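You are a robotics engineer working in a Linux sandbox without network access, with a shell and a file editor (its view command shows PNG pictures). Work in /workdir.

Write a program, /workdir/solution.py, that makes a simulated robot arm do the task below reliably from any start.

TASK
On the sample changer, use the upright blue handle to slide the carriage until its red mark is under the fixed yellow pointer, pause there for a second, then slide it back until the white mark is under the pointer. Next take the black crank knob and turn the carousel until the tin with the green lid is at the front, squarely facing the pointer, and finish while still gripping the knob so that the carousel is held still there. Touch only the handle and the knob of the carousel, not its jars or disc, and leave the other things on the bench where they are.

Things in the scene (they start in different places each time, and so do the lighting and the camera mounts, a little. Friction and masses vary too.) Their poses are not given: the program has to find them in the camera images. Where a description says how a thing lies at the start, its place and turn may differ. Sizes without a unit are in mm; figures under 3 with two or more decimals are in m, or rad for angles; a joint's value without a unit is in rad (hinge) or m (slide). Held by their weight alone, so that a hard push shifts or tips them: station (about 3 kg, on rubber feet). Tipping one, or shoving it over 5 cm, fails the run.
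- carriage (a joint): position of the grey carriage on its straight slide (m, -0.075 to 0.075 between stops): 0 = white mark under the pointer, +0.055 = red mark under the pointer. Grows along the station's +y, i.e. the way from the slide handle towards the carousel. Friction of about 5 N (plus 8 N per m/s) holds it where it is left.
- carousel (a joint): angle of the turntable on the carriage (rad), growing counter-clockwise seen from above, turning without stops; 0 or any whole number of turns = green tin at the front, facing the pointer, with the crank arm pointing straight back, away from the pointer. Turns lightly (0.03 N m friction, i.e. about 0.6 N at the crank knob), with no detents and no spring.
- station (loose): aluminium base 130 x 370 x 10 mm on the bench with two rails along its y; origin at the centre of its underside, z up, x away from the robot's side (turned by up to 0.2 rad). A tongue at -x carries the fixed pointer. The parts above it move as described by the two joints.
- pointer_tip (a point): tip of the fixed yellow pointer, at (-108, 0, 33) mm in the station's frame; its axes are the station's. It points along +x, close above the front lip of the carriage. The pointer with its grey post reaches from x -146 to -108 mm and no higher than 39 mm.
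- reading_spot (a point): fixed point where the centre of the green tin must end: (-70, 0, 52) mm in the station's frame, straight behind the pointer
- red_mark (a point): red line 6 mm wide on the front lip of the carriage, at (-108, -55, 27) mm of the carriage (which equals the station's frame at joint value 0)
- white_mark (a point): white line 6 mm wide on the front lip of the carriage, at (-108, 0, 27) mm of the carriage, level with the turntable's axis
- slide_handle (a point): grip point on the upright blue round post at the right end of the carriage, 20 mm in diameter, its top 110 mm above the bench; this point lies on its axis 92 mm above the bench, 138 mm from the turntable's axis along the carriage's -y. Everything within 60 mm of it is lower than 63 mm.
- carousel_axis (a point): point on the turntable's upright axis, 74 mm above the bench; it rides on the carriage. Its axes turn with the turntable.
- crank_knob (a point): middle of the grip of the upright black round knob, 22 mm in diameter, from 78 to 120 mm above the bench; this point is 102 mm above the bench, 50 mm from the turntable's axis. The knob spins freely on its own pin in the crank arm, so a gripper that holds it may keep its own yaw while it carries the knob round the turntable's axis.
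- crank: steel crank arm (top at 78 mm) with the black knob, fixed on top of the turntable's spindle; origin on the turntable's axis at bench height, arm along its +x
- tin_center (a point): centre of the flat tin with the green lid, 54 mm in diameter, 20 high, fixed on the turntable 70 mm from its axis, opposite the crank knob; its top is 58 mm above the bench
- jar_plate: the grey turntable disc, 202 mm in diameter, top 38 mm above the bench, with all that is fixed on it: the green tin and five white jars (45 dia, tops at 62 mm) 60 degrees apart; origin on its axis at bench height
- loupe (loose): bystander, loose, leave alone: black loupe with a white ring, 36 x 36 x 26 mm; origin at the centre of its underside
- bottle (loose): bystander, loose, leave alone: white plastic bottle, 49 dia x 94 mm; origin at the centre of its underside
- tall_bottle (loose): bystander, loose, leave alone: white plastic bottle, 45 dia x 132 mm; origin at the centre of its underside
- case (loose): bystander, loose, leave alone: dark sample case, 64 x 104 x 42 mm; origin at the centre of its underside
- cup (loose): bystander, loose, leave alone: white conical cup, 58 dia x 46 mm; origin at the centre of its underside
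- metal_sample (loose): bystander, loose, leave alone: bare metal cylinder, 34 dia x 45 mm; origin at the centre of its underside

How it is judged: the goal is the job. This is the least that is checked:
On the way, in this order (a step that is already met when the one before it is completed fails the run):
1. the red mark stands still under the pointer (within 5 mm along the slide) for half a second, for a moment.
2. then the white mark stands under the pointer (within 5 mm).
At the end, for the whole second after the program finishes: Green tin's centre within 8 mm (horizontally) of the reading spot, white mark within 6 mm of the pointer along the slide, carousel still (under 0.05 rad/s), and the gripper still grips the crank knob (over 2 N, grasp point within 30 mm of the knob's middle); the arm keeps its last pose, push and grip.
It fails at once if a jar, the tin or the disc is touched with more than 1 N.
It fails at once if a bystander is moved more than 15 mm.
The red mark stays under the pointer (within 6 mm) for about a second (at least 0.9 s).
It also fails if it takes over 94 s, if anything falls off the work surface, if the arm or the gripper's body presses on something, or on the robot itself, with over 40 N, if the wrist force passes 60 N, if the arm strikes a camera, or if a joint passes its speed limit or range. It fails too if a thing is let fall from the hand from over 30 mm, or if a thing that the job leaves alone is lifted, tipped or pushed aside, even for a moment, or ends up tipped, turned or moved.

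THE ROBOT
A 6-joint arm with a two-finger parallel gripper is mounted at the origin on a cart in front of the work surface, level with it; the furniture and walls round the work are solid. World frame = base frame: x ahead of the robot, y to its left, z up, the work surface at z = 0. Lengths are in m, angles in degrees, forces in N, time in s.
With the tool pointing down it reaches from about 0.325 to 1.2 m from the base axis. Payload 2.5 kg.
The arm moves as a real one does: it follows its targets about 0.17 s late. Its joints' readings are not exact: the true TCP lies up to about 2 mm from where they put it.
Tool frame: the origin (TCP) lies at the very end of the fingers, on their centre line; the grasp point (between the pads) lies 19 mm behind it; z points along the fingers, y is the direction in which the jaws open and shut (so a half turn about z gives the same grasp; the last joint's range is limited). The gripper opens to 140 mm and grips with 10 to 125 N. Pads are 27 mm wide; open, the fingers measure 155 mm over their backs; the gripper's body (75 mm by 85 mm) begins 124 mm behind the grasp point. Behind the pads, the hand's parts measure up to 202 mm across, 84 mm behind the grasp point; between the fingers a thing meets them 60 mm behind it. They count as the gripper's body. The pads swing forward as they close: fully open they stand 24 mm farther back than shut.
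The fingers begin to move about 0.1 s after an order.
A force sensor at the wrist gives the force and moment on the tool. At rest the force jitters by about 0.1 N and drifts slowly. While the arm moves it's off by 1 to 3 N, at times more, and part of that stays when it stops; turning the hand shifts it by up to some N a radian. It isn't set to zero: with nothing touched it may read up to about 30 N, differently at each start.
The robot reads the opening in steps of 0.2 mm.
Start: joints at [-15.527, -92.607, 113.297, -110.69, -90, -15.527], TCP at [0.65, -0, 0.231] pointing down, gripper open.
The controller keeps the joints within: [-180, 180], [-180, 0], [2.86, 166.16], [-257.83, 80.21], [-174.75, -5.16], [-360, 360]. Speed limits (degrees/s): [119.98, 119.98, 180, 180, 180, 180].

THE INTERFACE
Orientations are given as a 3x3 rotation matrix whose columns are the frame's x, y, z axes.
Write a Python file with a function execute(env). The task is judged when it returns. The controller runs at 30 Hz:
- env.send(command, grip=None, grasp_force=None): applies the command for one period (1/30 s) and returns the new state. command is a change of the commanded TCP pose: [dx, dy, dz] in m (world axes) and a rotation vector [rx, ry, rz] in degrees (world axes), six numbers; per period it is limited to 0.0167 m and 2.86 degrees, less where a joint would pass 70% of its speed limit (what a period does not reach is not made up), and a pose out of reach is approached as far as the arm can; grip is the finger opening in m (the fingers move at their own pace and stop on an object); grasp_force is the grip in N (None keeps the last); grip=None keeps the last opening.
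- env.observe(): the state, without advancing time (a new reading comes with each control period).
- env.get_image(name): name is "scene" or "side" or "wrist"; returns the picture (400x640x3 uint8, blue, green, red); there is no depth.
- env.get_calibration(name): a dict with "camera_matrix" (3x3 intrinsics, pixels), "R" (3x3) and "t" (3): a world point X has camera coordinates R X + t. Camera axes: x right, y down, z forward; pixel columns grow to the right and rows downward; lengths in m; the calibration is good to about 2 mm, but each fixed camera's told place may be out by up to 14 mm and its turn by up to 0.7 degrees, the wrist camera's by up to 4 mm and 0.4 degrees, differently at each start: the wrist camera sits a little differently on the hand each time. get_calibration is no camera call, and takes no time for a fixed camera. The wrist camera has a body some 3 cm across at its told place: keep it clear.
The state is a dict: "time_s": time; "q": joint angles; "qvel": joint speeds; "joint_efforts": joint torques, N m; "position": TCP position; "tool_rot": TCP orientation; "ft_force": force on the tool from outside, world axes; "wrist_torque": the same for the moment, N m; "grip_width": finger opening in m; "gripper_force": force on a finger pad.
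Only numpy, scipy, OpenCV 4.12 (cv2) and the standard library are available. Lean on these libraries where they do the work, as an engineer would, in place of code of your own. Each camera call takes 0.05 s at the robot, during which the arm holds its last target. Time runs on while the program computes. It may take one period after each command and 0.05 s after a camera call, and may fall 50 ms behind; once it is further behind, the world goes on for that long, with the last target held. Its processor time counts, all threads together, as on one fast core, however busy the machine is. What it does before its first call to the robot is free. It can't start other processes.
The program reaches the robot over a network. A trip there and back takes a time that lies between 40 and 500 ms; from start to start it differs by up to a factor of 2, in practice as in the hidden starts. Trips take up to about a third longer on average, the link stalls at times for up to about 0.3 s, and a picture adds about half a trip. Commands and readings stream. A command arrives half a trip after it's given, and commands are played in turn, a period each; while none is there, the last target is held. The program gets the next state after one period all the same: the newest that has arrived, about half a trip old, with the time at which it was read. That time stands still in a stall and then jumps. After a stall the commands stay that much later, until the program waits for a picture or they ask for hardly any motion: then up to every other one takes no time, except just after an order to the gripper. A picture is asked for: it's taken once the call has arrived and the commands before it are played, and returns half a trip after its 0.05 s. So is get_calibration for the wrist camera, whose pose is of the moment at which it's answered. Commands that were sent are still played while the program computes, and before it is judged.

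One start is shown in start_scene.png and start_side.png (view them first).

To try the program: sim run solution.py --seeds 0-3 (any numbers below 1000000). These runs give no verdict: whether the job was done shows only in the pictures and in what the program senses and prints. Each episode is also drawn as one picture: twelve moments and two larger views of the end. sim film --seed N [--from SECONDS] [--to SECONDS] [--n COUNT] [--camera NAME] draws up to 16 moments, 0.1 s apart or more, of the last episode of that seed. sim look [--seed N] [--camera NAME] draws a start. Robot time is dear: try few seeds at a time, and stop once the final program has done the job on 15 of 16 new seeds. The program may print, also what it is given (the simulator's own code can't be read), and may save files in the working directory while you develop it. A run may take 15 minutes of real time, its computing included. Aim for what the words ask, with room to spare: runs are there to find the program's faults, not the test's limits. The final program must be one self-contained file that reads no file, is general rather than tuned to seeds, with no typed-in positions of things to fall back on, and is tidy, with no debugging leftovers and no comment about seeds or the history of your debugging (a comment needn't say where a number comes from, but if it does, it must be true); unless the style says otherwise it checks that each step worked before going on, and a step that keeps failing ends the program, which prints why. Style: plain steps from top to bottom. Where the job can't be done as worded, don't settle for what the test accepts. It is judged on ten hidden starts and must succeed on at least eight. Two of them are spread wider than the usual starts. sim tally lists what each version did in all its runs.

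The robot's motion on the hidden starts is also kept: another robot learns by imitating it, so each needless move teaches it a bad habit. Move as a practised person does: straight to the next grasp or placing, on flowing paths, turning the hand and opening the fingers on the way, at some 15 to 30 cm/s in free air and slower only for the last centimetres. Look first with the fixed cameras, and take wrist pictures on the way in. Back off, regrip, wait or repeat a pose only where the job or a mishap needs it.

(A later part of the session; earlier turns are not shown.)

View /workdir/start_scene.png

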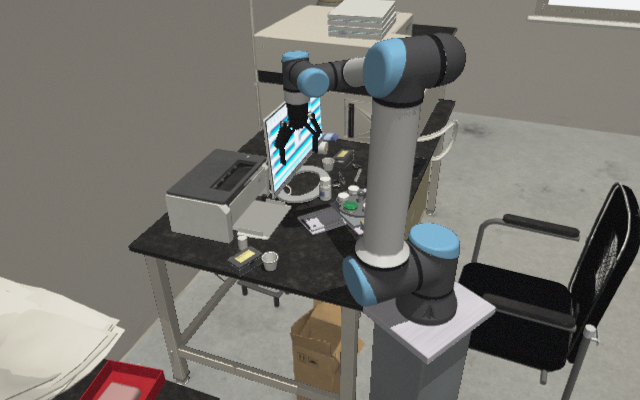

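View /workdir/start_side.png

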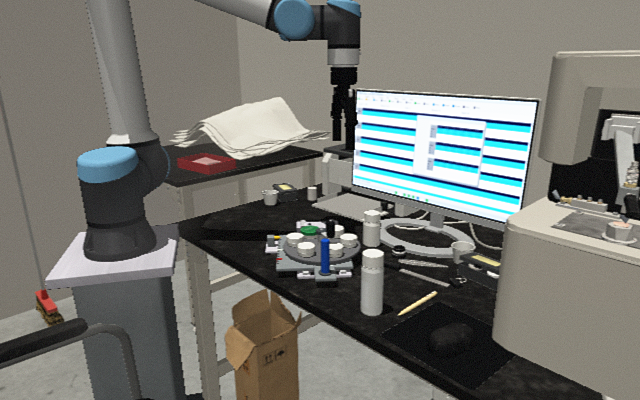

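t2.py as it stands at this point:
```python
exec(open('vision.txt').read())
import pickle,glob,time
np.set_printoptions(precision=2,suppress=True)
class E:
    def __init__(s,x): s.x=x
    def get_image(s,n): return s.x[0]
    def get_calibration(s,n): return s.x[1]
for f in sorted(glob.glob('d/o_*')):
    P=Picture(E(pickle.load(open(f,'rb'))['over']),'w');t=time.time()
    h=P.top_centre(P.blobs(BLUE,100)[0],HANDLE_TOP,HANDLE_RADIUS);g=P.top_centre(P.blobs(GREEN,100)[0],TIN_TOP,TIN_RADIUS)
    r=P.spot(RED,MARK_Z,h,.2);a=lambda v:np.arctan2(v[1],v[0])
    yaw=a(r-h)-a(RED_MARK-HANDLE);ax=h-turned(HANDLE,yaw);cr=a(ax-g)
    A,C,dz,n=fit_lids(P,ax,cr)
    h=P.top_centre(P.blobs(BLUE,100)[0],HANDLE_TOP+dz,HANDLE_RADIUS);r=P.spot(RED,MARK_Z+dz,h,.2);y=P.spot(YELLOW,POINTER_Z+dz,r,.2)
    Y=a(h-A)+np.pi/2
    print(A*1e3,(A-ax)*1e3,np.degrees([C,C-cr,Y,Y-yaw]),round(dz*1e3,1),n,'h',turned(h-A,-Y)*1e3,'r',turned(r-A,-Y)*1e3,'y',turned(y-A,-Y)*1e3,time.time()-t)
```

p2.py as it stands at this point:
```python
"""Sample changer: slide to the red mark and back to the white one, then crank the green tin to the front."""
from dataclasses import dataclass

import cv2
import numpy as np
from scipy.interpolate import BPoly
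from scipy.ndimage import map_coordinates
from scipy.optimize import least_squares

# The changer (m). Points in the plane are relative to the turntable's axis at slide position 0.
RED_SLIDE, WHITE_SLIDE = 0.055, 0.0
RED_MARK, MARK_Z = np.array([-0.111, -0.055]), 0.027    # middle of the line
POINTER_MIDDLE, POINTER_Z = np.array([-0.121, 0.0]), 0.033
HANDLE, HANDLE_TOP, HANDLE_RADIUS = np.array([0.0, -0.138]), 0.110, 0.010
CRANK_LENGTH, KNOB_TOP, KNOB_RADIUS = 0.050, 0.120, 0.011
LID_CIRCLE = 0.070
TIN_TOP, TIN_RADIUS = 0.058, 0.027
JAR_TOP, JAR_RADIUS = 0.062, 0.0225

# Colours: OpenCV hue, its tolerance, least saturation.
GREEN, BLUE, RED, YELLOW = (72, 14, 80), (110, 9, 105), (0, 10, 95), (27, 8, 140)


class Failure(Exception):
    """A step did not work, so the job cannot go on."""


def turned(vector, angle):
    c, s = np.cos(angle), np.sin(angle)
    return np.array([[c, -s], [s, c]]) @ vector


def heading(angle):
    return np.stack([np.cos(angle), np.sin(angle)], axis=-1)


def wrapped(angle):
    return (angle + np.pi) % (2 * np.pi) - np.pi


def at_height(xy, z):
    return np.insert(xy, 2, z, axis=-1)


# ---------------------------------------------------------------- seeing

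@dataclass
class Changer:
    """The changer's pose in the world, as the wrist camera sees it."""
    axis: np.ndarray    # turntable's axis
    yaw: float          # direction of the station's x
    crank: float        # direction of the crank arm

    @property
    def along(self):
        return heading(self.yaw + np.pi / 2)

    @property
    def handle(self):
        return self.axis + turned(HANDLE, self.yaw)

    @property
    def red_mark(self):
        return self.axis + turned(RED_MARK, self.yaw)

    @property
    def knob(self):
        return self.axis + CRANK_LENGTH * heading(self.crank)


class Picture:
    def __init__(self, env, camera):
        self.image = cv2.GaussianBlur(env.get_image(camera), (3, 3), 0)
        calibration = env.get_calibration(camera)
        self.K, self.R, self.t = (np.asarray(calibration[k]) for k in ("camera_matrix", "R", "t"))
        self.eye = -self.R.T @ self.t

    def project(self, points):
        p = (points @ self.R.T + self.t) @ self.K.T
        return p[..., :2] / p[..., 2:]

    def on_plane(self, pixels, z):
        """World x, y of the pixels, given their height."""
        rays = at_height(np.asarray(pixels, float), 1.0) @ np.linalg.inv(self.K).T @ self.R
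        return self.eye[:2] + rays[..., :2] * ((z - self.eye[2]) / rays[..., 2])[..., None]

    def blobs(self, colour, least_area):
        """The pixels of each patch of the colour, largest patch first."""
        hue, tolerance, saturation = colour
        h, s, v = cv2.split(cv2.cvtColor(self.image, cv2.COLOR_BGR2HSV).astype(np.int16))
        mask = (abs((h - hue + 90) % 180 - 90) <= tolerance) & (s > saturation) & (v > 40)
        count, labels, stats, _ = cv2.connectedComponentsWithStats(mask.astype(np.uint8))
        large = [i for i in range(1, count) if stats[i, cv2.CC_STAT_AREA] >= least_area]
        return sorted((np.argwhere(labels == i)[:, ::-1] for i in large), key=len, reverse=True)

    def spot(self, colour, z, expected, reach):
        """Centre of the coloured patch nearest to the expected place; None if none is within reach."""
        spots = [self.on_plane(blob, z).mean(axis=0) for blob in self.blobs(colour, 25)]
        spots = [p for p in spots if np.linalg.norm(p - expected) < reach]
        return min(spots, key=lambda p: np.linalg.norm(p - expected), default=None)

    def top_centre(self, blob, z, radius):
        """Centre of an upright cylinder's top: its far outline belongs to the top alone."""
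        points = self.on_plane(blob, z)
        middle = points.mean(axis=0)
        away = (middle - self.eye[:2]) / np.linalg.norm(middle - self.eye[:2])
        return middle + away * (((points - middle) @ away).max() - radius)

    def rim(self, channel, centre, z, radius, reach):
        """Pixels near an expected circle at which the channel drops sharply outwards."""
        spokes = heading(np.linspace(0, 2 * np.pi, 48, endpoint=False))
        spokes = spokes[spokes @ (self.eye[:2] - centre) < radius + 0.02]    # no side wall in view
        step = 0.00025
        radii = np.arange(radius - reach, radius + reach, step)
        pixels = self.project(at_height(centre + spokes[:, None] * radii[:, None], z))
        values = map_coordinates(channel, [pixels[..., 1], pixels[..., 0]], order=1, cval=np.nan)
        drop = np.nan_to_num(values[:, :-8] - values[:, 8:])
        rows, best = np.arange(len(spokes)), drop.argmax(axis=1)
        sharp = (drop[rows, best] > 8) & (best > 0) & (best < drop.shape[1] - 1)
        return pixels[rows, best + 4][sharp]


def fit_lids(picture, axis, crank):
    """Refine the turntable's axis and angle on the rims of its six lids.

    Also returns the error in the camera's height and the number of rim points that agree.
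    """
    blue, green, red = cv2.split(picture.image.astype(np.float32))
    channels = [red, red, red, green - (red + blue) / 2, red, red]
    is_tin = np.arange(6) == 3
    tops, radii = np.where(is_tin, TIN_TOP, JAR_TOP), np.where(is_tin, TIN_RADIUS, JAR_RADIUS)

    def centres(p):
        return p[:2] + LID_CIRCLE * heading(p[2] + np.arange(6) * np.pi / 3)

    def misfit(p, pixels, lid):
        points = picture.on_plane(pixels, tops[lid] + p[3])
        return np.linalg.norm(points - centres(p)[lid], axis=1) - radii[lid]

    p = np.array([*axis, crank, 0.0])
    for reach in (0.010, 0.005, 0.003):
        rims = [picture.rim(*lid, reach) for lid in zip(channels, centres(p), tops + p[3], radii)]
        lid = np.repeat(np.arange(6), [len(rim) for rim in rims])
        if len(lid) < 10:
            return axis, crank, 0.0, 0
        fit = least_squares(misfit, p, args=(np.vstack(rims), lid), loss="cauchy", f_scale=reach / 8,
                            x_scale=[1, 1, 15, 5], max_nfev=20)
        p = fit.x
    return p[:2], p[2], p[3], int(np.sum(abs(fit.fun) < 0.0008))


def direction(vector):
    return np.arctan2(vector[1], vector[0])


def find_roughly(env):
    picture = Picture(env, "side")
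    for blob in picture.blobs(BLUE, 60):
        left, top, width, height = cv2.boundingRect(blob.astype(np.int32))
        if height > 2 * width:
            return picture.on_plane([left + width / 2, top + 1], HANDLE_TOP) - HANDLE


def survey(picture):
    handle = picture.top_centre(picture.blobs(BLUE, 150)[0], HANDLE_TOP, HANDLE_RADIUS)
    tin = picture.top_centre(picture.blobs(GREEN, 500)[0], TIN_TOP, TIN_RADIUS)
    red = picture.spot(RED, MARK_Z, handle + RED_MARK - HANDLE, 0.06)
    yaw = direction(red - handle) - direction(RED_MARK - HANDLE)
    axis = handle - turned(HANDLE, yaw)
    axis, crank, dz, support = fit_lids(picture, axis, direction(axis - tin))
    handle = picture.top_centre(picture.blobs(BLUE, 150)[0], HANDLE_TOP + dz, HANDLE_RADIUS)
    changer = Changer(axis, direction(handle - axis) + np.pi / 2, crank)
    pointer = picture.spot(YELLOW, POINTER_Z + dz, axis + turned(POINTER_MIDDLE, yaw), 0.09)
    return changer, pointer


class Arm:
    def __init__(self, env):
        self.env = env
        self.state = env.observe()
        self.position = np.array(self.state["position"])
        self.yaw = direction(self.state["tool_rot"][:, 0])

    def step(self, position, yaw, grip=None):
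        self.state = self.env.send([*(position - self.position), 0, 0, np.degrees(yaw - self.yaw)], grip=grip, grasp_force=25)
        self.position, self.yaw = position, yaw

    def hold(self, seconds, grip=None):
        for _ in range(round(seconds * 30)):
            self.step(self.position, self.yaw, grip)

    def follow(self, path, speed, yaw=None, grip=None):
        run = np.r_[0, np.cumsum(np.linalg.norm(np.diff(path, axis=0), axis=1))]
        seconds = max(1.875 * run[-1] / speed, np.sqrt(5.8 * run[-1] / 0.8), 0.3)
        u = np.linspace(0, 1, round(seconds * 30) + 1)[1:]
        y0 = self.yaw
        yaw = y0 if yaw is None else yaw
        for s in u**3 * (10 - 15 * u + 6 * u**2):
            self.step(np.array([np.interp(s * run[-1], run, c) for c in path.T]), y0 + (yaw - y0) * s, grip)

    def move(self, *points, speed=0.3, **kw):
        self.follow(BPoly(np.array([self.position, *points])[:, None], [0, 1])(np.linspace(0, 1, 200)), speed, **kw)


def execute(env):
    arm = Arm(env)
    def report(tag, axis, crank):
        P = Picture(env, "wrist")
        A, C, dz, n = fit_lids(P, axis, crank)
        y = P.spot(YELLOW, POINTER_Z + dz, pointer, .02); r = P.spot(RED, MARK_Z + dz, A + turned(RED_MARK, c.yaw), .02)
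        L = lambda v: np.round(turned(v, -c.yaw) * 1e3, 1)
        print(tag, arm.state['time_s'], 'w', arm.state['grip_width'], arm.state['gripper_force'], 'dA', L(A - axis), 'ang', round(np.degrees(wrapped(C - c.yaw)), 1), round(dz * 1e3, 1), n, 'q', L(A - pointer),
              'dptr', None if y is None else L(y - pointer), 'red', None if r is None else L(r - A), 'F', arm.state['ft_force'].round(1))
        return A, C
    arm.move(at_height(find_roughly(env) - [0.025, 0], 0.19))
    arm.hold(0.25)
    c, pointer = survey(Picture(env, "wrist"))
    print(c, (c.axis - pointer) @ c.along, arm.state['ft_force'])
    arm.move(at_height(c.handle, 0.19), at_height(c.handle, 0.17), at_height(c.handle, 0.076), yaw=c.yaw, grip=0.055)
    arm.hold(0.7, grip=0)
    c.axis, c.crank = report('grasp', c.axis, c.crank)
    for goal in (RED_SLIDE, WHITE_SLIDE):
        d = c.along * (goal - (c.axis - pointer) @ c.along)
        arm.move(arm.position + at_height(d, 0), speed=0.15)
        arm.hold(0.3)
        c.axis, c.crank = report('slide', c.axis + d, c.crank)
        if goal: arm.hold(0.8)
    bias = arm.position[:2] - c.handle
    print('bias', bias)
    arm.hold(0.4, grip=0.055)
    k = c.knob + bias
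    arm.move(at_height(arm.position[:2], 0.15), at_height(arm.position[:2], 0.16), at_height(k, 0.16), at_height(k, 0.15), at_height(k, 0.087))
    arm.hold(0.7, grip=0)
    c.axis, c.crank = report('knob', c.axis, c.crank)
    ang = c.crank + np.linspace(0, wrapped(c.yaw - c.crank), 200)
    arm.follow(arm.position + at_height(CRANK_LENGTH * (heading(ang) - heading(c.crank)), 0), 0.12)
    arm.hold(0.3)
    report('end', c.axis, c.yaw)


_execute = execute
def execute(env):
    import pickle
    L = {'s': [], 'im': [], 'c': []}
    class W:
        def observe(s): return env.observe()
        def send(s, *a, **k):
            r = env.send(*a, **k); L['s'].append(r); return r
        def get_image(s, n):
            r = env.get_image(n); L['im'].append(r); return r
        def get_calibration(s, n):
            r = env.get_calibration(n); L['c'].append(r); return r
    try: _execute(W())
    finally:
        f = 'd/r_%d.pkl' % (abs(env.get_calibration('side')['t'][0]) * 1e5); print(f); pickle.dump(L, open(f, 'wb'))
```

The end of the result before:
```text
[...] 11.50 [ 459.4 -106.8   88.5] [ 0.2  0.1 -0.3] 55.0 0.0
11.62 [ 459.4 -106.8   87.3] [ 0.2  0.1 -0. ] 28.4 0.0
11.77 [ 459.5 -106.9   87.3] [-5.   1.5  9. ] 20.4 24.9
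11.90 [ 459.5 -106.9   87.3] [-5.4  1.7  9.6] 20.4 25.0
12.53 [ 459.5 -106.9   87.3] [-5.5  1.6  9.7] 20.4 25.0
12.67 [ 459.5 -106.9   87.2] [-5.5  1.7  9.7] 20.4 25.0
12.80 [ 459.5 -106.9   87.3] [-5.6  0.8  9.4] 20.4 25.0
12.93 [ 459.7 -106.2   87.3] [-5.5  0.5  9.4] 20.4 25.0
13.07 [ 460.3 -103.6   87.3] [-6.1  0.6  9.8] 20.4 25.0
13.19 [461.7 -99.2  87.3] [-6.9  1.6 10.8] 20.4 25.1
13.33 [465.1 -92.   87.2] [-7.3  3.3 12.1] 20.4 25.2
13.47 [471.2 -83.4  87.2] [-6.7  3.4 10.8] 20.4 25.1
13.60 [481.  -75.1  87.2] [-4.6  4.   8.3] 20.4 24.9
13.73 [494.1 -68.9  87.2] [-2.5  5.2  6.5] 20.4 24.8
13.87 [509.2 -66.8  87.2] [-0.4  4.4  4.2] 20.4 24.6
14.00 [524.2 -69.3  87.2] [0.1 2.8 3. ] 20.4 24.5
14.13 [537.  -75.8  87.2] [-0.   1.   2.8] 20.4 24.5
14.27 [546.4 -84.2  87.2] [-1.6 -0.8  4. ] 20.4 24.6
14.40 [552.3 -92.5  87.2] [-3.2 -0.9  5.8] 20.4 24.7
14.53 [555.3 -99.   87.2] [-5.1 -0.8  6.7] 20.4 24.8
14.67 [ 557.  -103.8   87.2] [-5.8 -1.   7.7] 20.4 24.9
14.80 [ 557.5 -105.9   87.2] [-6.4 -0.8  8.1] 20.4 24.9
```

```bash
cd /workdir; python3 - <<'E'
v=open('vision.txt').read()
v=v.replace("from dataclasses import dataclass","from dataclasses import dataclass, replace")
v=v.replace('''

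class Failure''','''
# Motion (m, s, N). Heights are those of the TCP, speeds are peaks.
RATE = 30
VIEW_OFFSET, VIEW_Z = np.array([-0.025, 0.015]), 0.19    # from the axis: a view past the open fingers
HANDLE_GRASP_Z, KNOB_GRASP_Z, HOP_Z = 0.076, 0.087, 0.16
FREE_SPEED, SLIDE_SPEED, CRANK_SPEED, ACCELERATION = 0.32, 0.16, 0.14, 0.8
OPENING, GRIP_FORCE, FORCE_LIMIT = 0.06, 25, 40
GIVE = 0.0008    # how far arm and fingers yield before the carriage moves
SLIDE_TOLERANCE, TURN_TOLERANCE, TIN_TOLERANCE = 0.002, np.radians(2.5), 0.006
RED_PAUSE = 1.25    # leaves a full second once the arm has settled
TRIES = 3


class Failure''')
v=v.replace('''def wrapped(''','''def direction(vector):
    return np.arctan2(vector[1], vector[0])


def wrapped(''')
a=v.index("    axis: np.ndarray"); b=v.index("    @property\n    def along")
v=v[:a]+'''    axis: np.ndarray       # turntable's axis
    pointer: np.ndarray    # middle of the yellow pointer
    yaw: float             # direction of the station's x
    crank: float           # direction of the crank arm

'''+v[b:]
v=v.replace('''    @property
    def red_mark(self):
        return self.axis + turned(RED_MARK, self.yaw)

''','')
v=v.replace('''    @property
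    def handle(self)''','''    @property
    def slide(self):
        return (self.axis - self.pointer) @ self.along

    @property
    def turn_left(self):
        return wrapped(self.yaw - self.crank)

    @property
    def handle(self)'''.replace('turn_left','turn_to_go'))
a=v.index("    def spot("); b=v.index("    def top_centre")
v=v[:a]+'''    def nearest_blob(self, colour, least_area, z, expected, reach):
        """The patch of the colour nearest to the expected place; None if none is within reach."""
        def distance(blob):
            return np.linalg.norm(self.middle(blob, z) - expected)
        return min((b for b in self.blobs(colour, least_area) if distance(b) < reach), key=distance, default=None)

    def middle(self, blob, z):
        return self.on_plane(blob, z).mean(axis=0)

'''+v[b:]
v+='''

def find_roughly(env):
    """Place of the turntable to a few centimetres: from the blue handle or, if that is hidden, the green tin."""
    def in_reach(xy):
        return xy[0] > 0.25 and np.linalg.norm(xy) < 0.9

    for camera in ("side", "scene"):
        picture = Picture(env, camera)
        for blob in picture.blobs(BLUE, 60):
            left, top, width, height = cv2.boundingRect(blob.astype(np.int32))
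            handle = picture.on_plane([left + width / 2, top + 1], HANDLE_TOP)
            pixel_size = np.linalg.norm(at_height(handle, HANDLE_TOP) - picture.eye) / picture.K[0, 0]
            if in_reach(handle) and 0.012 < width * pixel_size < 0.035 and 0.05 < height * pixel_size < 0.11:
                return handle - HANDLE
        for blob in picture.blobs(GREEN, 30):
            tin = picture.middle(blob, TIN_TOP)
            if in_reach(tin):
                return tin
    raise Failure("the fixed cameras show neither the blue handle nor the green tin")


def read_overview(picture, guess):
    """The changer's pose (None unless all its landmarks are seen and agree) and the best guess at its axis."""
    handle_blob = picture.nearest_blob(BLUE, 250, HANDLE_TOP, guess + HANDLE, 0.15)
    if handle_blob is None:
        return None, guess
    handle = picture.top_centre(handle_blob, HANDLE_TOP, HANDLE_RADIUS)
    guess = handle - HANDLE
    tin_blob = picture.nearest_blob(GREEN, 800, TIN_TOP, guess, 0.13)
    red_blob = picture.nearest_blob(RED, 15, MARK_Z, guess + RED_MARK, 0.06)
    pointer_blob = picture.nearest_blob(YELLOW, 40, POINTER_Z, guess + POINTER_MIDDLE, 0.14)
    if tin_blob is None or red_blob is None or pointer_blob is None:
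        return None, guess

    yaw = direction(picture.middle(red_blob, MARK_Z) - handle) - direction(RED_MARK - HANDLE)
    axis = handle - turned(HANDLE, yaw)
    tin = picture.top_centre(tin_blob, TIN_TOP, TIN_RADIUS)
    axis, crank, dz, support = fit_lids(picture, axis, direction(axis - tin))
    handle = picture.top_centre(handle_blob, HANDLE_TOP + dz, HANDLE_RADIUS)
    pointer = picture.middle(pointer_blob, POINTER_Z + dz)
    yaw = wrapped(direction(handle - axis) - direction(HANDLE))

    misfits = [*(turned(handle - axis, -yaw) - HANDLE),
               *(turned(picture.middle(red_blob, MARK_Z + dz) - axis, -yaw) - RED_MARK),
               turned(pointer - axis, -yaw)[0] - POINTER_MIDDLE[0]]
    clear_of_fingers = abs(pointer[1] - picture.eye[1]) < 0.105
    if support < 90 or np.abs(misfits).max() > 0.006 or not clear_of_fingers:
        return None, guess
    return Changer(axis, pointer, yaw, crank), axis


def look_again(env, expected):
    """Measure the carriage and the carousel from the lids, which stay in view while the hand grips."""
    for _ in range(TRIES):
        picture = Picture(env, "wrist")
        for shift in (0, 0.008, -0.008):
            axis, crank, dz, support = fit_lids(picture, expected.axis + shift * expected.along, expected.crank)
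            if support >= 50 and abs(dz) < 0.012:
                return replace(expected, axis=axis, crank=crank)
    raise Failure("the carousel is not where it should be")


# ---------------------------------------------------------------- moving

class Arm:
    """Streams smooth paths, with the tool pointing down."""

    def __init__(self, env):
        self.env = env
        state = env.observe()
        self.position = np.array(state["position"])
        self.yaw = direction(np.asarray(state["tool_rot"])[:, 0])
        self.free_force = np.array(state["ft_force"])

    def step(self, position, yaw, grip=None):
        command = [*(position - self.position), 0, 0, np.degrees(yaw - self.yaw)]
        state = self.env.send(command, grip=grip, grasp_force=None if grip is None else GRIP_FORCE)
        self.position, self.yaw = position, yaw
        if np.linalg.norm(state["ft_force"] - self.free_force) > FORCE_LIMIT:
            raise Failure("the hand has run into something")

    def hold(self, seconds, grip=None):
        for i in range(round(seconds * RATE)):
            self.step(self.position, self.yaw, grip if i == 0 else None)

    def follow(self, path, speed, yaw=None, grip=None):
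        """Run along the points with a minimum-jerk profile, turning the hand and setting the fingers on the way."""
        run = np.r_[0, np.cumsum(np.linalg.norm(np.diff(path, axis=0), axis=1))]
        seconds = max(1.875 * run[-1] / speed, np.sqrt(5.8 * run[-1] / ACCELERATION), 0.3)
        u = np.linspace(0, 1, round(seconds * RATE) + 1)[1:]
        yaws = [self.yaw, self.yaw if yaw is None else yaw]
        for i, share in enumerate(u**3 * (10 - 15 * u + 6 * u**2)):
            position = np.array([np.interp(share * run[-1], run, column) for column in path.T])
            self.step(position, np.interp(share, [0, 1], yaws), grip if i == 0 else None)

    def move(self, *controls, speed=FREE_SPEED, yaw=None, grip=None):
        """Follow the Bezier curve from here to the last control point."""
        curve = BPoly(np.array([self.position, *controls])[:, None], [0, 1])
        self.follow(curve(np.linspace(0, 1, 200)), speed, yaw, grip)

    def hop(self, xy, z):
        """Rise off one post and come down round another in a single arc."""
        up, over = at_height(self.position[:2], HOP_Z), at_height(xy, HOP_Z)
        self.move(up, up, over, over, at_height(xy, z))

    def wait_for(self, condition):
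        """Whether the state meets the condition, allowing a second for late readings."""
        for _ in range(RATE):
            if condition(self.env.observe()):
                return True
            self.hold(1 / RATE)
        return False

    def grips(self, radius):
        return self.wait_for(lambda s: s["gripper_force"] > GRIP_FORCE / 2
                             and abs(s["grip_width"] - 2 * radius) < 0.004)


# ---------------------------------------------------------------- the steps

def survey(env, arm, guess):
    """Measure the changer from above; if something is hidden, look from higher up and further back."""
    for attempt in range(TRIES):
        arm.move(at_height(guess + VIEW_OFFSET, VIEW_Z) + attempt * np.array([-0.025, 0.015, 0.02]))
        arm.hold(0.2)
        changer, guess = read_overview(Picture(env, "wrist"), guess)
        if changer is not None:
            return changer
    raise Failure("the wrist camera cannot make out the changer")


def grip_post(env, arm, changer, post, radius):
    """Close on the "handle" or the "knob" and measure how the fingers have shifted it."""
    for attempt in range(TRIES):
        if attempt:
            arm.hold(0.2, grip=OPENING)
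            arm.hop(getattr(changer, post), arm.position[2])
        arm.hold(0.4, grip=0.0)
        changer = look_again(env, changer)
        if arm.grips(radius):
            return changer
    raise Failure(f"could not grip the {post}")


def slide_to(env, arm, changer, goal):
    """Slide the gripped carriage to the goal. Returns the changer and the time at which it arrived."""
    for _ in range(TRIES):
        distance = goal - changer.slide
        stroke = (distance + np.sign(distance) * GIVE) * changer.along
        arm.move(arm.position + at_height(stroke, 0), speed=SLIDE_SPEED)
        arrived = env.observe()["time_s"]
        arm.hold(0.2)
        changer = look_again(env, replace(changer, axis=changer.axis + distance * changer.along))
        if abs(changer.slide - goal) < SLIDE_TOLERANCE:
            print(f"Carriage at {changer.slide * 1000:.1f} mm, wanted at {goal * 1000:.0f} mm.")
            return changer, arrived
    raise Failure(f"the carriage stays at {changer.slide * 1000:.1f} mm instead of {goal * 1000:.0f} mm")


def crank_to_front(env, arm, changer):
    """Carry the gripped knob the short way round until the green tin faces the pointer."""
    for _ in range(TRIES):
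        angles = changer.crank + np.linspace(0, changer.turn_to_go, 200)
        arc = CRANK_LENGTH * (heading(angles) - heading(changer.crank))
        arm.follow(arm.position + at_height(arc, 0), CRANK_SPEED)
        arm.hold(0.3)
        changer = look_again(env, replace(changer, crank=changer.yaw))
        if abs(changer.turn_to_go) < TURN_TOLERANCE:
            return changer
    raise Failure(f"the tin stays {np.degrees(changer.turn_to_go):.1f} degrees from the front")


def do_job(env):
    arm = Arm(env)

    # Find the changer with the fixed cameras and measure it with the wrist camera on the way in.
    changer = survey(env, arm, find_roughly(env))

    # Take the handle. The jaws close along the slide, so the carriage yields and the station is not pushed.
    above = at_height(changer.handle, arm.position[2])
    arm.move(above, at_height(changer.handle, HOP_Z), at_height(changer.handle, HANDLE_GRASP_Z),
             yaw=changer.yaw, grip=OPENING)
    changer = grip_post(env, arm, changer, "handle", HANDLE_RADIUS)

    # The handle is now centred in the jaws, which shows the camera's error in that direction.
    camera_error = ((changer.handle - arm.position[:2]) @ changer.along) * changer.along

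    # Red mark, pause, white mark.
    changer, arrived = slide_to(env, arm, changer, RED_SLIDE)
    arm.hold(RED_PAUSE - (env.observe()["time_s"] - arrived))
    changer, _ = slide_to(env, arm, changer, WHITE_SLIDE)

    # Let go of the handle and take the knob.
    arm.hold(0.1, grip=OPENING)
    if not arm.wait_for(lambda s: s["grip_width"] > 2 * HANDLE_RADIUS + 0.002):
        raise Failure("the fingers do not let go of the handle")
    arm.hop(changer.knob - camera_error, KNOB_GRASP_Z)
    changer = grip_post(env, arm, changer, "knob", KNOB_RADIUS)

    # Turn the green tin to the front and keep hold of the knob.
    changer = crank_to_front(env, arm, changer)
    tin_error = changer.slide + LID_CIRCLE * np.sin(changer.turn_to_go)
    result = f"tin {tin_error * 1000:.1f} mm and white mark {changer.slide * 1000:.1f} mm off the pointer's line"
    if not arm.grips(KNOB_RADIUS):
        raise Failure("the knob has slipped out of the fingers")
    if abs(tin_error) > TIN_TOLERANCE or abs(changer.slide) > 2 * SLIDE_TOLERANCE:
        raise Failure(result)
    print(f"Done, holding the knob: {result}.")


def execute(env):
    try:
        do_job(env)
    except Failure as failure:
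        print(f"Stopped: {failure}.")
'''
open('solution.py','w').write(v)
E
cat >> dev.txt <<'E'


_fit = fit_lids
def fit_lids(p, a, c):
    r = _fit(p, a, c); print('   fit', np.round((r[0]-a)*1e3,1), round(np.degrees(r[1]-c),1), round(r[2]*1e3,1), r[3]); return r
E
rm d/r_*; cat solution.py dev.txt > p3.py; sim run p3.py --seeds 2-6
```

```text
seed 2: ran (15.19 s, 0.05 s of it while the program computed)
  peaks (forces smoothed over 0.04 s; joint_speed as a share of its limit): {'wrist_N': 14.75, 'joint_speed': 0.24}
  printed:
       fit [-0.5 -1.1] 1.0 -4.4 188
       fit [-0.7 -1.1] 0.0 -2.4 102
       fit [0.1 0.1] 0.0 -2.3 101
    Carriage at 55.1 mm, wanted at 55 mm.
       fit [0.  0.4] -0.0 -2.8 101
    Carriage at 0.4 mm, wanted at 0 mm.
       fit [0.1 0.3] 0.3 -4.0 141
       fit [-0.   0.7] -1.1 -3.4 105
    Done, holding the knob: tin 2.7 mm and white mark 1.4 mm off the pointer's line.
    d/r_55973.pkl
seed 3: ran (16.18 s, 0.05 s of it while the program computed)
  peaks (forces smoothed over 0.04 s; joint_speed as a share of its limit): {'wrist_N': 15.3, 'joint_speed': 0.24}
  printed:
       fit [-0.4  0.1] -0.4 -2.0 197
       fit [-0.2 -0.6] -0.1 0.8 103
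       fit [0.5 0.6] -0.0 0.1 94
    Carriage at 55.6 mm, wanted at 55 mm.
       fit [-0.2 -0.3] -0.0 0.8 99
    Carriage at -0.2 mm, wanted at 0 mm.
       fit [0.6 0.8] 0.6 -1.5 154
       fit [-0.3 -1.5] 1.9 -1.2 83
    Done, holding the knob: tin -3.2 mm and white mark -0.9 mm off the pointer's line.
    d/r_56214.pkl
seed 4: ran (15.02 s)
  peaks (forces smoothed over 0.04 s; joint_speed as a share of its limit): {'wrist_N': 12.48, 'joint_speed': 0.25}
  printed:
       fit [-0.7 -2.3] 1.4 -7.2 180
       fit [-0.9 -0.7] 0.1 -3.7 113
       fit [0.8 0.3] -0.1 -3.7 123
    Carriage at 55.4 mm, wanted at 55 mm.
       fit [-0.5  0.1] 0.0 -3.8 123
    Carriage at 0.1 mm, wanted at 0 mm.
       fit [1.2 0.6] 0.3 -6.4 145
       fit [-1.  -1.4] 1.8 -6.0 67
    Done, holding the knob: tin -2.9 mm and white mark -0.7 mm off the pointer's line.
    d/r_56198.pkl
seed 5: ran (16.6 s)
  peaks (forces smoothed over 0.04 s; joint_speed as a share of its limit): {'wrist_N': 15.44, 'joint_speed': 0.24}
  printed:
       fit [-0.9 -1.7] 0.4 -5.5 164
       fit [-0.  -1.7] -0.1 -2.8 107
       fit [0.1 0.4] -0.0 -3.1 109
    Carriage at 55.4 mm, wanted at 55 mm.
       fit [-0.  -0.2] 0.1 -2.7 112
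    Carriage at -0.2 mm, wanted at 0 mm.
       fit [0.  0.5] 0.3 -4.9 133
       fit [-1.1 -1. ] 1.3 -4.8 61
    Done, holding the knob: tin -2.4 mm and white mark -0.8 mm off the pointer's line.
    d/r_53344.pkl
seed 6: ran (16.12 s)
  peaks (forces smoothed over 0.04 s; joint_speed as a share of its limit): {'wrist_N': 12.05, 'joint_speed': 0.2}
  printed:
       fit [-0.3  0.6] -0.9 -1.4 193
       fit [-0.4 -1.6] -0.1 2.2 106
       fit [0.4 0.1] -0.0 2.5 103
    Carriage at 55.1 mm, wanted at 55 mm.
       fit [-0.3  0. ] -0.0 2.4 101
    Carriage at 0.0 mm, wanted at 0 mm.
       fit [0.5 1. ] 0.8 -0.1 155
       fit [-0.5  0.8] -1.1 0.2 86
    Done, holding the knob: tin 3.1 mm and white mark 1.8 mm off the pointer's line.
    d/r_55143.pkl
seed 2 drawn, picture: /workdir/pics/film_12_2.png
seed 3 drawn, picture: /workdir/pics/film_12_3.png
seed 4 drawn, picture: /workdir/pics/film_12_4.png
seed 5 drawn, picture: /workdir/pics/film_12_5.png
seed 6 drawn, picture: /workdir/pics/film_12_6.png
5 run
```

```bash
cd /workdir; python3 - <<'E'
v=open('solution.py').read()
v=v.replace("OPENING, GRIP_FORCE, FORCE_LIMIT = 0.06, 25, 40","OPENING, HANDLE_GRIP, KNOB_GRIP, FORCE_LIMIT = 0.06, 25, 12, 40")
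v=v.replace('''state["ft_force"])

''','''state["ft_force"])
        self.grip_force = HANDLE_GRIP

''',1)
v=v.replace("GRIP_FORCE","self.grip_force")
v=v.replace('''KNOB_GRASP_Z)
''','''KNOB_GRASP_Z)
    arm.grip_force = KNOB_GRIP
''')
v=v.replace("support >= 50","support >= 42")
open('solution.py','w').write(v)
E
cat solution.py dev.txt > p3.py; sim run p3.py --seeds 3-6 | grep -v drawn;  python3 -c "
import cv2,numpy as np,pickle,glob
np.set_printoptions(precision=1,suppress=True)
I=[pickle.load(open(f,'rb'))['im'][-1] for f in sorted(glob.glob('d/r_*'))]
cv2.imwrite('m.png',np.vstack([np.hstack(I[k:k+2]) for k in (0,3)]))
S=pickle.load(open('d/r_56214.pkl','rb'))['s']
for s in S[-100::4]: print('%.2f'%s['time_s'],s['position']*1e3,s['ft_force']-S[0]['ft_force'],'%.1f %.1f'%(s['grip_width']*1e3,s['gripper_force']))"
```

View /workdir/m.png

```text
seed 3: ran (16.12 s)
  peaks (forces smoothed over 0.04 s; joint_speed as a share of its limit): {'wrist_N': 14.07, 'joint_speed': 0.24}
  printed:
       fit [-0.4  0.1] -0.4 -2.0 197
       fit [-0.2 -0.5] -0.0 0.6 103
       fit [0.5 0.4] -0.1 0.4 96
    Carriage at 55.4 mm, wanted at 55 mm.
       fit [-0.3 -0.1] -0.0 0.7 100
    Carriage at -0.1 mm, wanted at 0 mm.
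       fit [0.6 0.8] 0.6 -1.6 147
       fit [-0.3 -1.3] 1.8 -1.1 76
    Done, holding the knob: tin -2.8 mm and white mark -0.6 mm off the pointer's line.
    d/r_56214.pkl
seed 4: ran (15.07 s, 0.05 s of it while the program computed)
  peaks (forces smoothed over 0.04 s; joint_speed as a share of its limit): {'wrist_N': 11.18, 'joint_speed': 0.25}
  printed:
       fit [-0.7 -2.3] 1.4 -7.2 180
       fit [-0.9 -0.7] 0.1 -3.7 113
       fit [0.8 0.3] -0.1 -3.7 123
    Carriage at 55.4 mm, wanted at 55 mm.
       fit [-0.5  0.1] 0.0 -3.8 123
    Carriage at 0.1 mm, wanted at 0 mm.
       fit [1.2 0.6] 0.3 -6.4 144
       fit [-0.9 -1.4] 1.9 -5.7 74
    Done, holding the knob: tin -3.0 mm and white mark -0.7 mm off the pointer's line.
    d/r_56198.pkl
seed 5: ran (16.6 s)
  peaks (forces smoothed over 0.04 s; joint_speed as a share of its limit): {'wrist_N': 15.44, 'joint_speed': 0.24}
  printed:
       fit [-0.9 -1.7] 0.4 -5.5 164
       fit [-0.  -1.7] -0.1 -2.8 107
       fit [0.1 0.4] -0.0 -3.1 109
    Carriage at 55.4 mm, wanted at 55 mm.
       fit [-0.  -0.2] 0.1 -2.7 112
    Carriage at -0.2 mm, wanted at 0 mm.
       fit [0.1 0.5] 0.3 -4.9 134
       fit [-1.1 -1.1] 1.3 -4.7 60
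    Done, holding the knob: tin -2.5 mm and white mark -0.9 mm off the pointer's line.
    d/r_53344.pkl
seed 6: ran (16.12 s)
  peaks (forces smoothed over 0.04 s; joint_speed as a share of its limit): {'wrist_N': 12.05, 'joint_speed': 0.2}
  printed:
       fit [-0.3  0.6] -0.9 -1.4 193
       fit [-0.4 -1.6] -0.1 2.2 106
       fit [0.4 0.1] -0.0 2.5 103
    Carriage at 55.1 mm, wanted at 55 mm.
       fit [-0.3  0. ] -0.0 2.4 101
    Carriage at 0.0 mm, wanted at 0 mm.
       fit [0.5 0.9] 0.8 -0.1 154
       fit [-0.4  0.9] -1.1 0.3 83
    Done, holding the knob: tin 3.2 mm and white mark 1.9 mm off the pointer's line.
    d/r_55143.pkl
4 run
10.10 [ 518.4 -212.7  112.3] [ 0.7 -0.9 -0.8] 60.0 0.0
10.23 [ 513.4 -196.9  136.5] [ 1.  -3.1  1.1] 60.0 0.0
10.37 [ 502.6 -165.   150.3] [-1.2  0.3  0.5] 60.0 0.0
10.50 [ 489.6 -126.9  153.1] [-1.7  0.1  1.6] 60.0 0.0
10.63 [477.4 -91.9 145.2] [-1.1  1.   0.2] 60.0 0.0
10.77 [470.1 -71.6 124.9] [-0.8  1.4 -1.1] 60.0 0.0
10.90 [467.3 -65.  104.7] [-0.6 -0.1 -1.2] 60.0 0.0
11.03 [466.6 -63.4  92.6] [-0.3 -0.  -0.9] 60.0 0.0
11.17 [466.4 -63.1  88.2] [ 0.  -0.  -0.7] 57.7 0.0
11.95 [466.6 -63.1  87.2] [-4.7  1.3  7.5] 21.1 13.8
12.08 [466.6 -63.2  87.2] [-4.7  1.4  7.6] 21.1 13.8
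12.22 [466.6 -63.2  87.2] [-4.9  1.1  7.6] 21.1 13.8
12.35 [466.7 -62.8  87.2] [-4.9  0.5  7.5] 21.1 13.8
12.48 [467.4 -60.8  87.2] [-5.3  0.4  7.8] 21.1 13.8
12.62 [469.4 -56.1  87.2] [-6.2  1.3  9.1] 21.1 13.9
12.75 [473.9 -48.4  87.1] [-7.4  3.1 10. ] 21.1 14.0
12.88 [481.8 -40.   87.1] [-6.1  4.6  8.8] 21.1 13.9
12.99 [492.9 -33.   87.1] [-3.7  5.4  6.5] 21.1 13.7
13.15 [512.4 -28.3  87.2] [-0.8  5.2  3.1] 21.1 13.5
13.28 [528.4 -30.2  87.2] [-1.1  1.5  2.3] 21.1 13.3
13.41 [541.8 -36.5  87.2] [-0.   1.5  1.8] 21.1 13.3
13.53 [552.5 -46.1  87.1] [-0.6  0.5  0.2] 21.1 13.3
13.68 [560.1 -58.2  87.2] [-1.4 -0.3  3.2] 21.1 13.4
13.82 [563.1 -66.8  87.1] [-3.2 -1.2  4.9] 21.1 13.6
13.95 [564.1 -72.2  87.1] [-4.9 -0.3  6. ] 21.1 13.6
```

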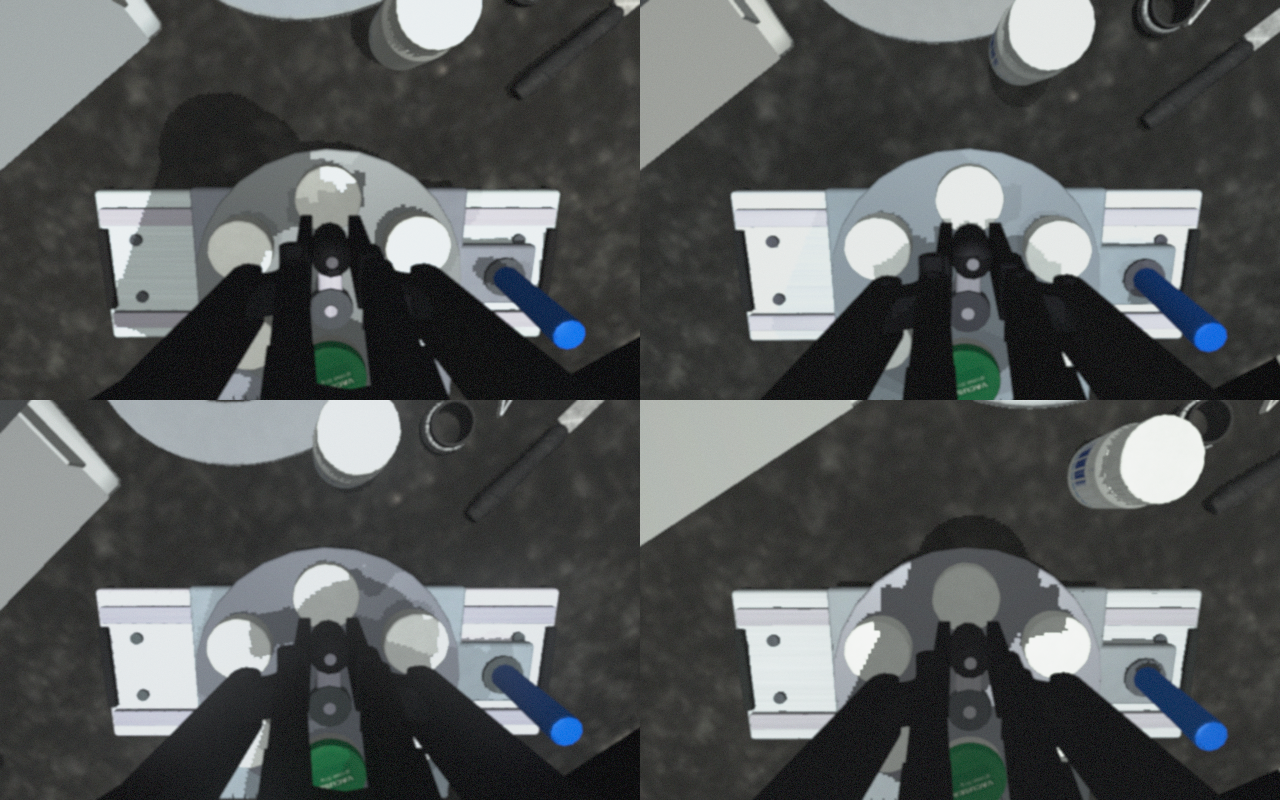

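```bash
cd /workdir; python3 - <<'E'
v=open('solution.py').read()
v=v.replace("OPENING, HANDLE_GRIP, KNOB_GRIP, FORCE_LIMIT = 0.06, 25, 12, 40","OPENING, GRIP_FORCE, FORCE_LIMIT = 0.06, 22, 40")
v=v.replace("        self.grip_force = HANDLE_GRIP\n","").replace("    arm.grip_force = KNOB_GRIP\n","").replace("self.grip_force","GRIP_FORCE")
v=v.replace("FREE_SPEED, SLIDE_SPEED, CRANK_SPEED, ACCELERATION = 0.32, 0.16, 0.14, 0.8\n","FREE_SPEED, SLIDE_SPEED, ACCELERATION = 0.32, 0.16, 0.8\nCRANK_SPEED = 0.09    # any faster, and the lagging arm cuts the circle and drags the carriage\n")
open('solution.py','w').write(v)
E
cat solution.py dev.txt > p3.py; sim run p3.py --seeds 4,6 | grep -v drawn
# fallback path: pretend the side camera cannot see the handle
cat p3.py - > p4.py <<'E'
_b = Picture.blobs
Picture.blobs = lambda s, c, a: [] if (c == BLUE and a == 60) else _b(s, c, a)
E
sim run p4.py --seeds 1,2 | grep -v drawn
```

```text
seed 4: ran (15.95 s)
  peaks (forces smoothed over 0.04 s; joint_speed as a share of its limit): {'wrist_N': 11.32, 'joint_speed': 0.25}
  printed:
       fit [-0.7 -2.3] 1.4 -7.2 180
       fit [-0.9 -0.7] 0.0 -3.7 114
       fit [0.8 0.2] -0.1 -3.6 119
    Carriage at 55.3 mm, wanted at 55 mm.
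       fit [-0.5  0.1] 0.1 -3.6 118
    Carriage at 0.1 mm, wanted at 0 mm.
       fit [1.2 0.6] 0.3 -6.4 143
       fit [-0.9 -0.6] 1.0 -5.9 68
    Done, holding the knob: tin -1.1 mm and white mark 0.1 mm off the pointer's line.
    d/r_56198.pkl
seed 6: ran (17.05 s)
  peaks (forces smoothed over 0.04 s; joint_speed as a share of its limit): {'wrist_N': 11.72, 'joint_speed': 0.2}
  printed:
       fit [-0.3  0.6] -0.9 -1.4 193
       fit [-0.5 -1.6] -0.1 2.2 105
       fit [0.3 0.1] -0.0 2.4 109
    Carriage at 55.1 mm, wanted at 55 mm.
       fit [-0.2 -0.1] 0.0 2.5 100
    Carriage at -0.1 mm, wanted at 0 mm.
       fit [0.5 1. ] 0.8 -0.1 153
       fit [-0.3 -0.4] 0.2 0.3 84
    Done, holding the knob: tin 0.4 mm and white mark 0.6 mm off the pointer's line.
    d/r_55143.pkl
2 run
seed 1: ran (15.87 s)
  peaks (forces smoothed over 0.04 s; joint_speed as a share of its limit): {'wrist_N': 12.69, 'joint_speed': 0.24}
  printed:
       fit [-0.1 -1.3] 0.9 -1.0 154
       fit [-1.7  2. ] -0.1 -1.2 108
       fit [1.  0.3] -0.1 -0.7 104
    Carriage at 55.1 mm, wanted at 55 mm.
       fit [-0.8 -0.1] 0.0 -0.9 106
    Carriage at 0.1 mm, wanted at 0 mm.
       fit [1.  0.7] 0.7 -2.3 175
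       fit [-0.3 -0.6] 0.8 -1.9 87
    Done, holding the knob: tin -0.9 mm and white mark 0.0 mm off the pointer's line.
    d/r_55297.pkl
seed 2: ran (15.87 s)
  peaks (forces smoothed over 0.04 s; joint_speed as a share of its limit): {'wrist_N': 13.7, 'joint_speed': 0.24}
  printed:
       fit [-0.3 -2.2] 1.9 -3.2 144
       fit [-0.8 -1.2] -0.0 -2.4 102
       fit [-0.1  0.3] 0.0 -2.3 99
    Carriage at 55.3 mm, wanted at 55 mm.
       fit [0.2 0.4] -0.1 -2.8 102
    Carriage at 0.4 mm, wanted at 0 mm.
       fit [0.1 0.3] 0.3 -4.0 138
       fit [-0.1 -0.3] 0.1 -3.5 98
    Done, holding the knob: tin 0.3 mm and white mark 0.4 mm off the pointer's line.
    d/r_55973.pkl
2 run
```

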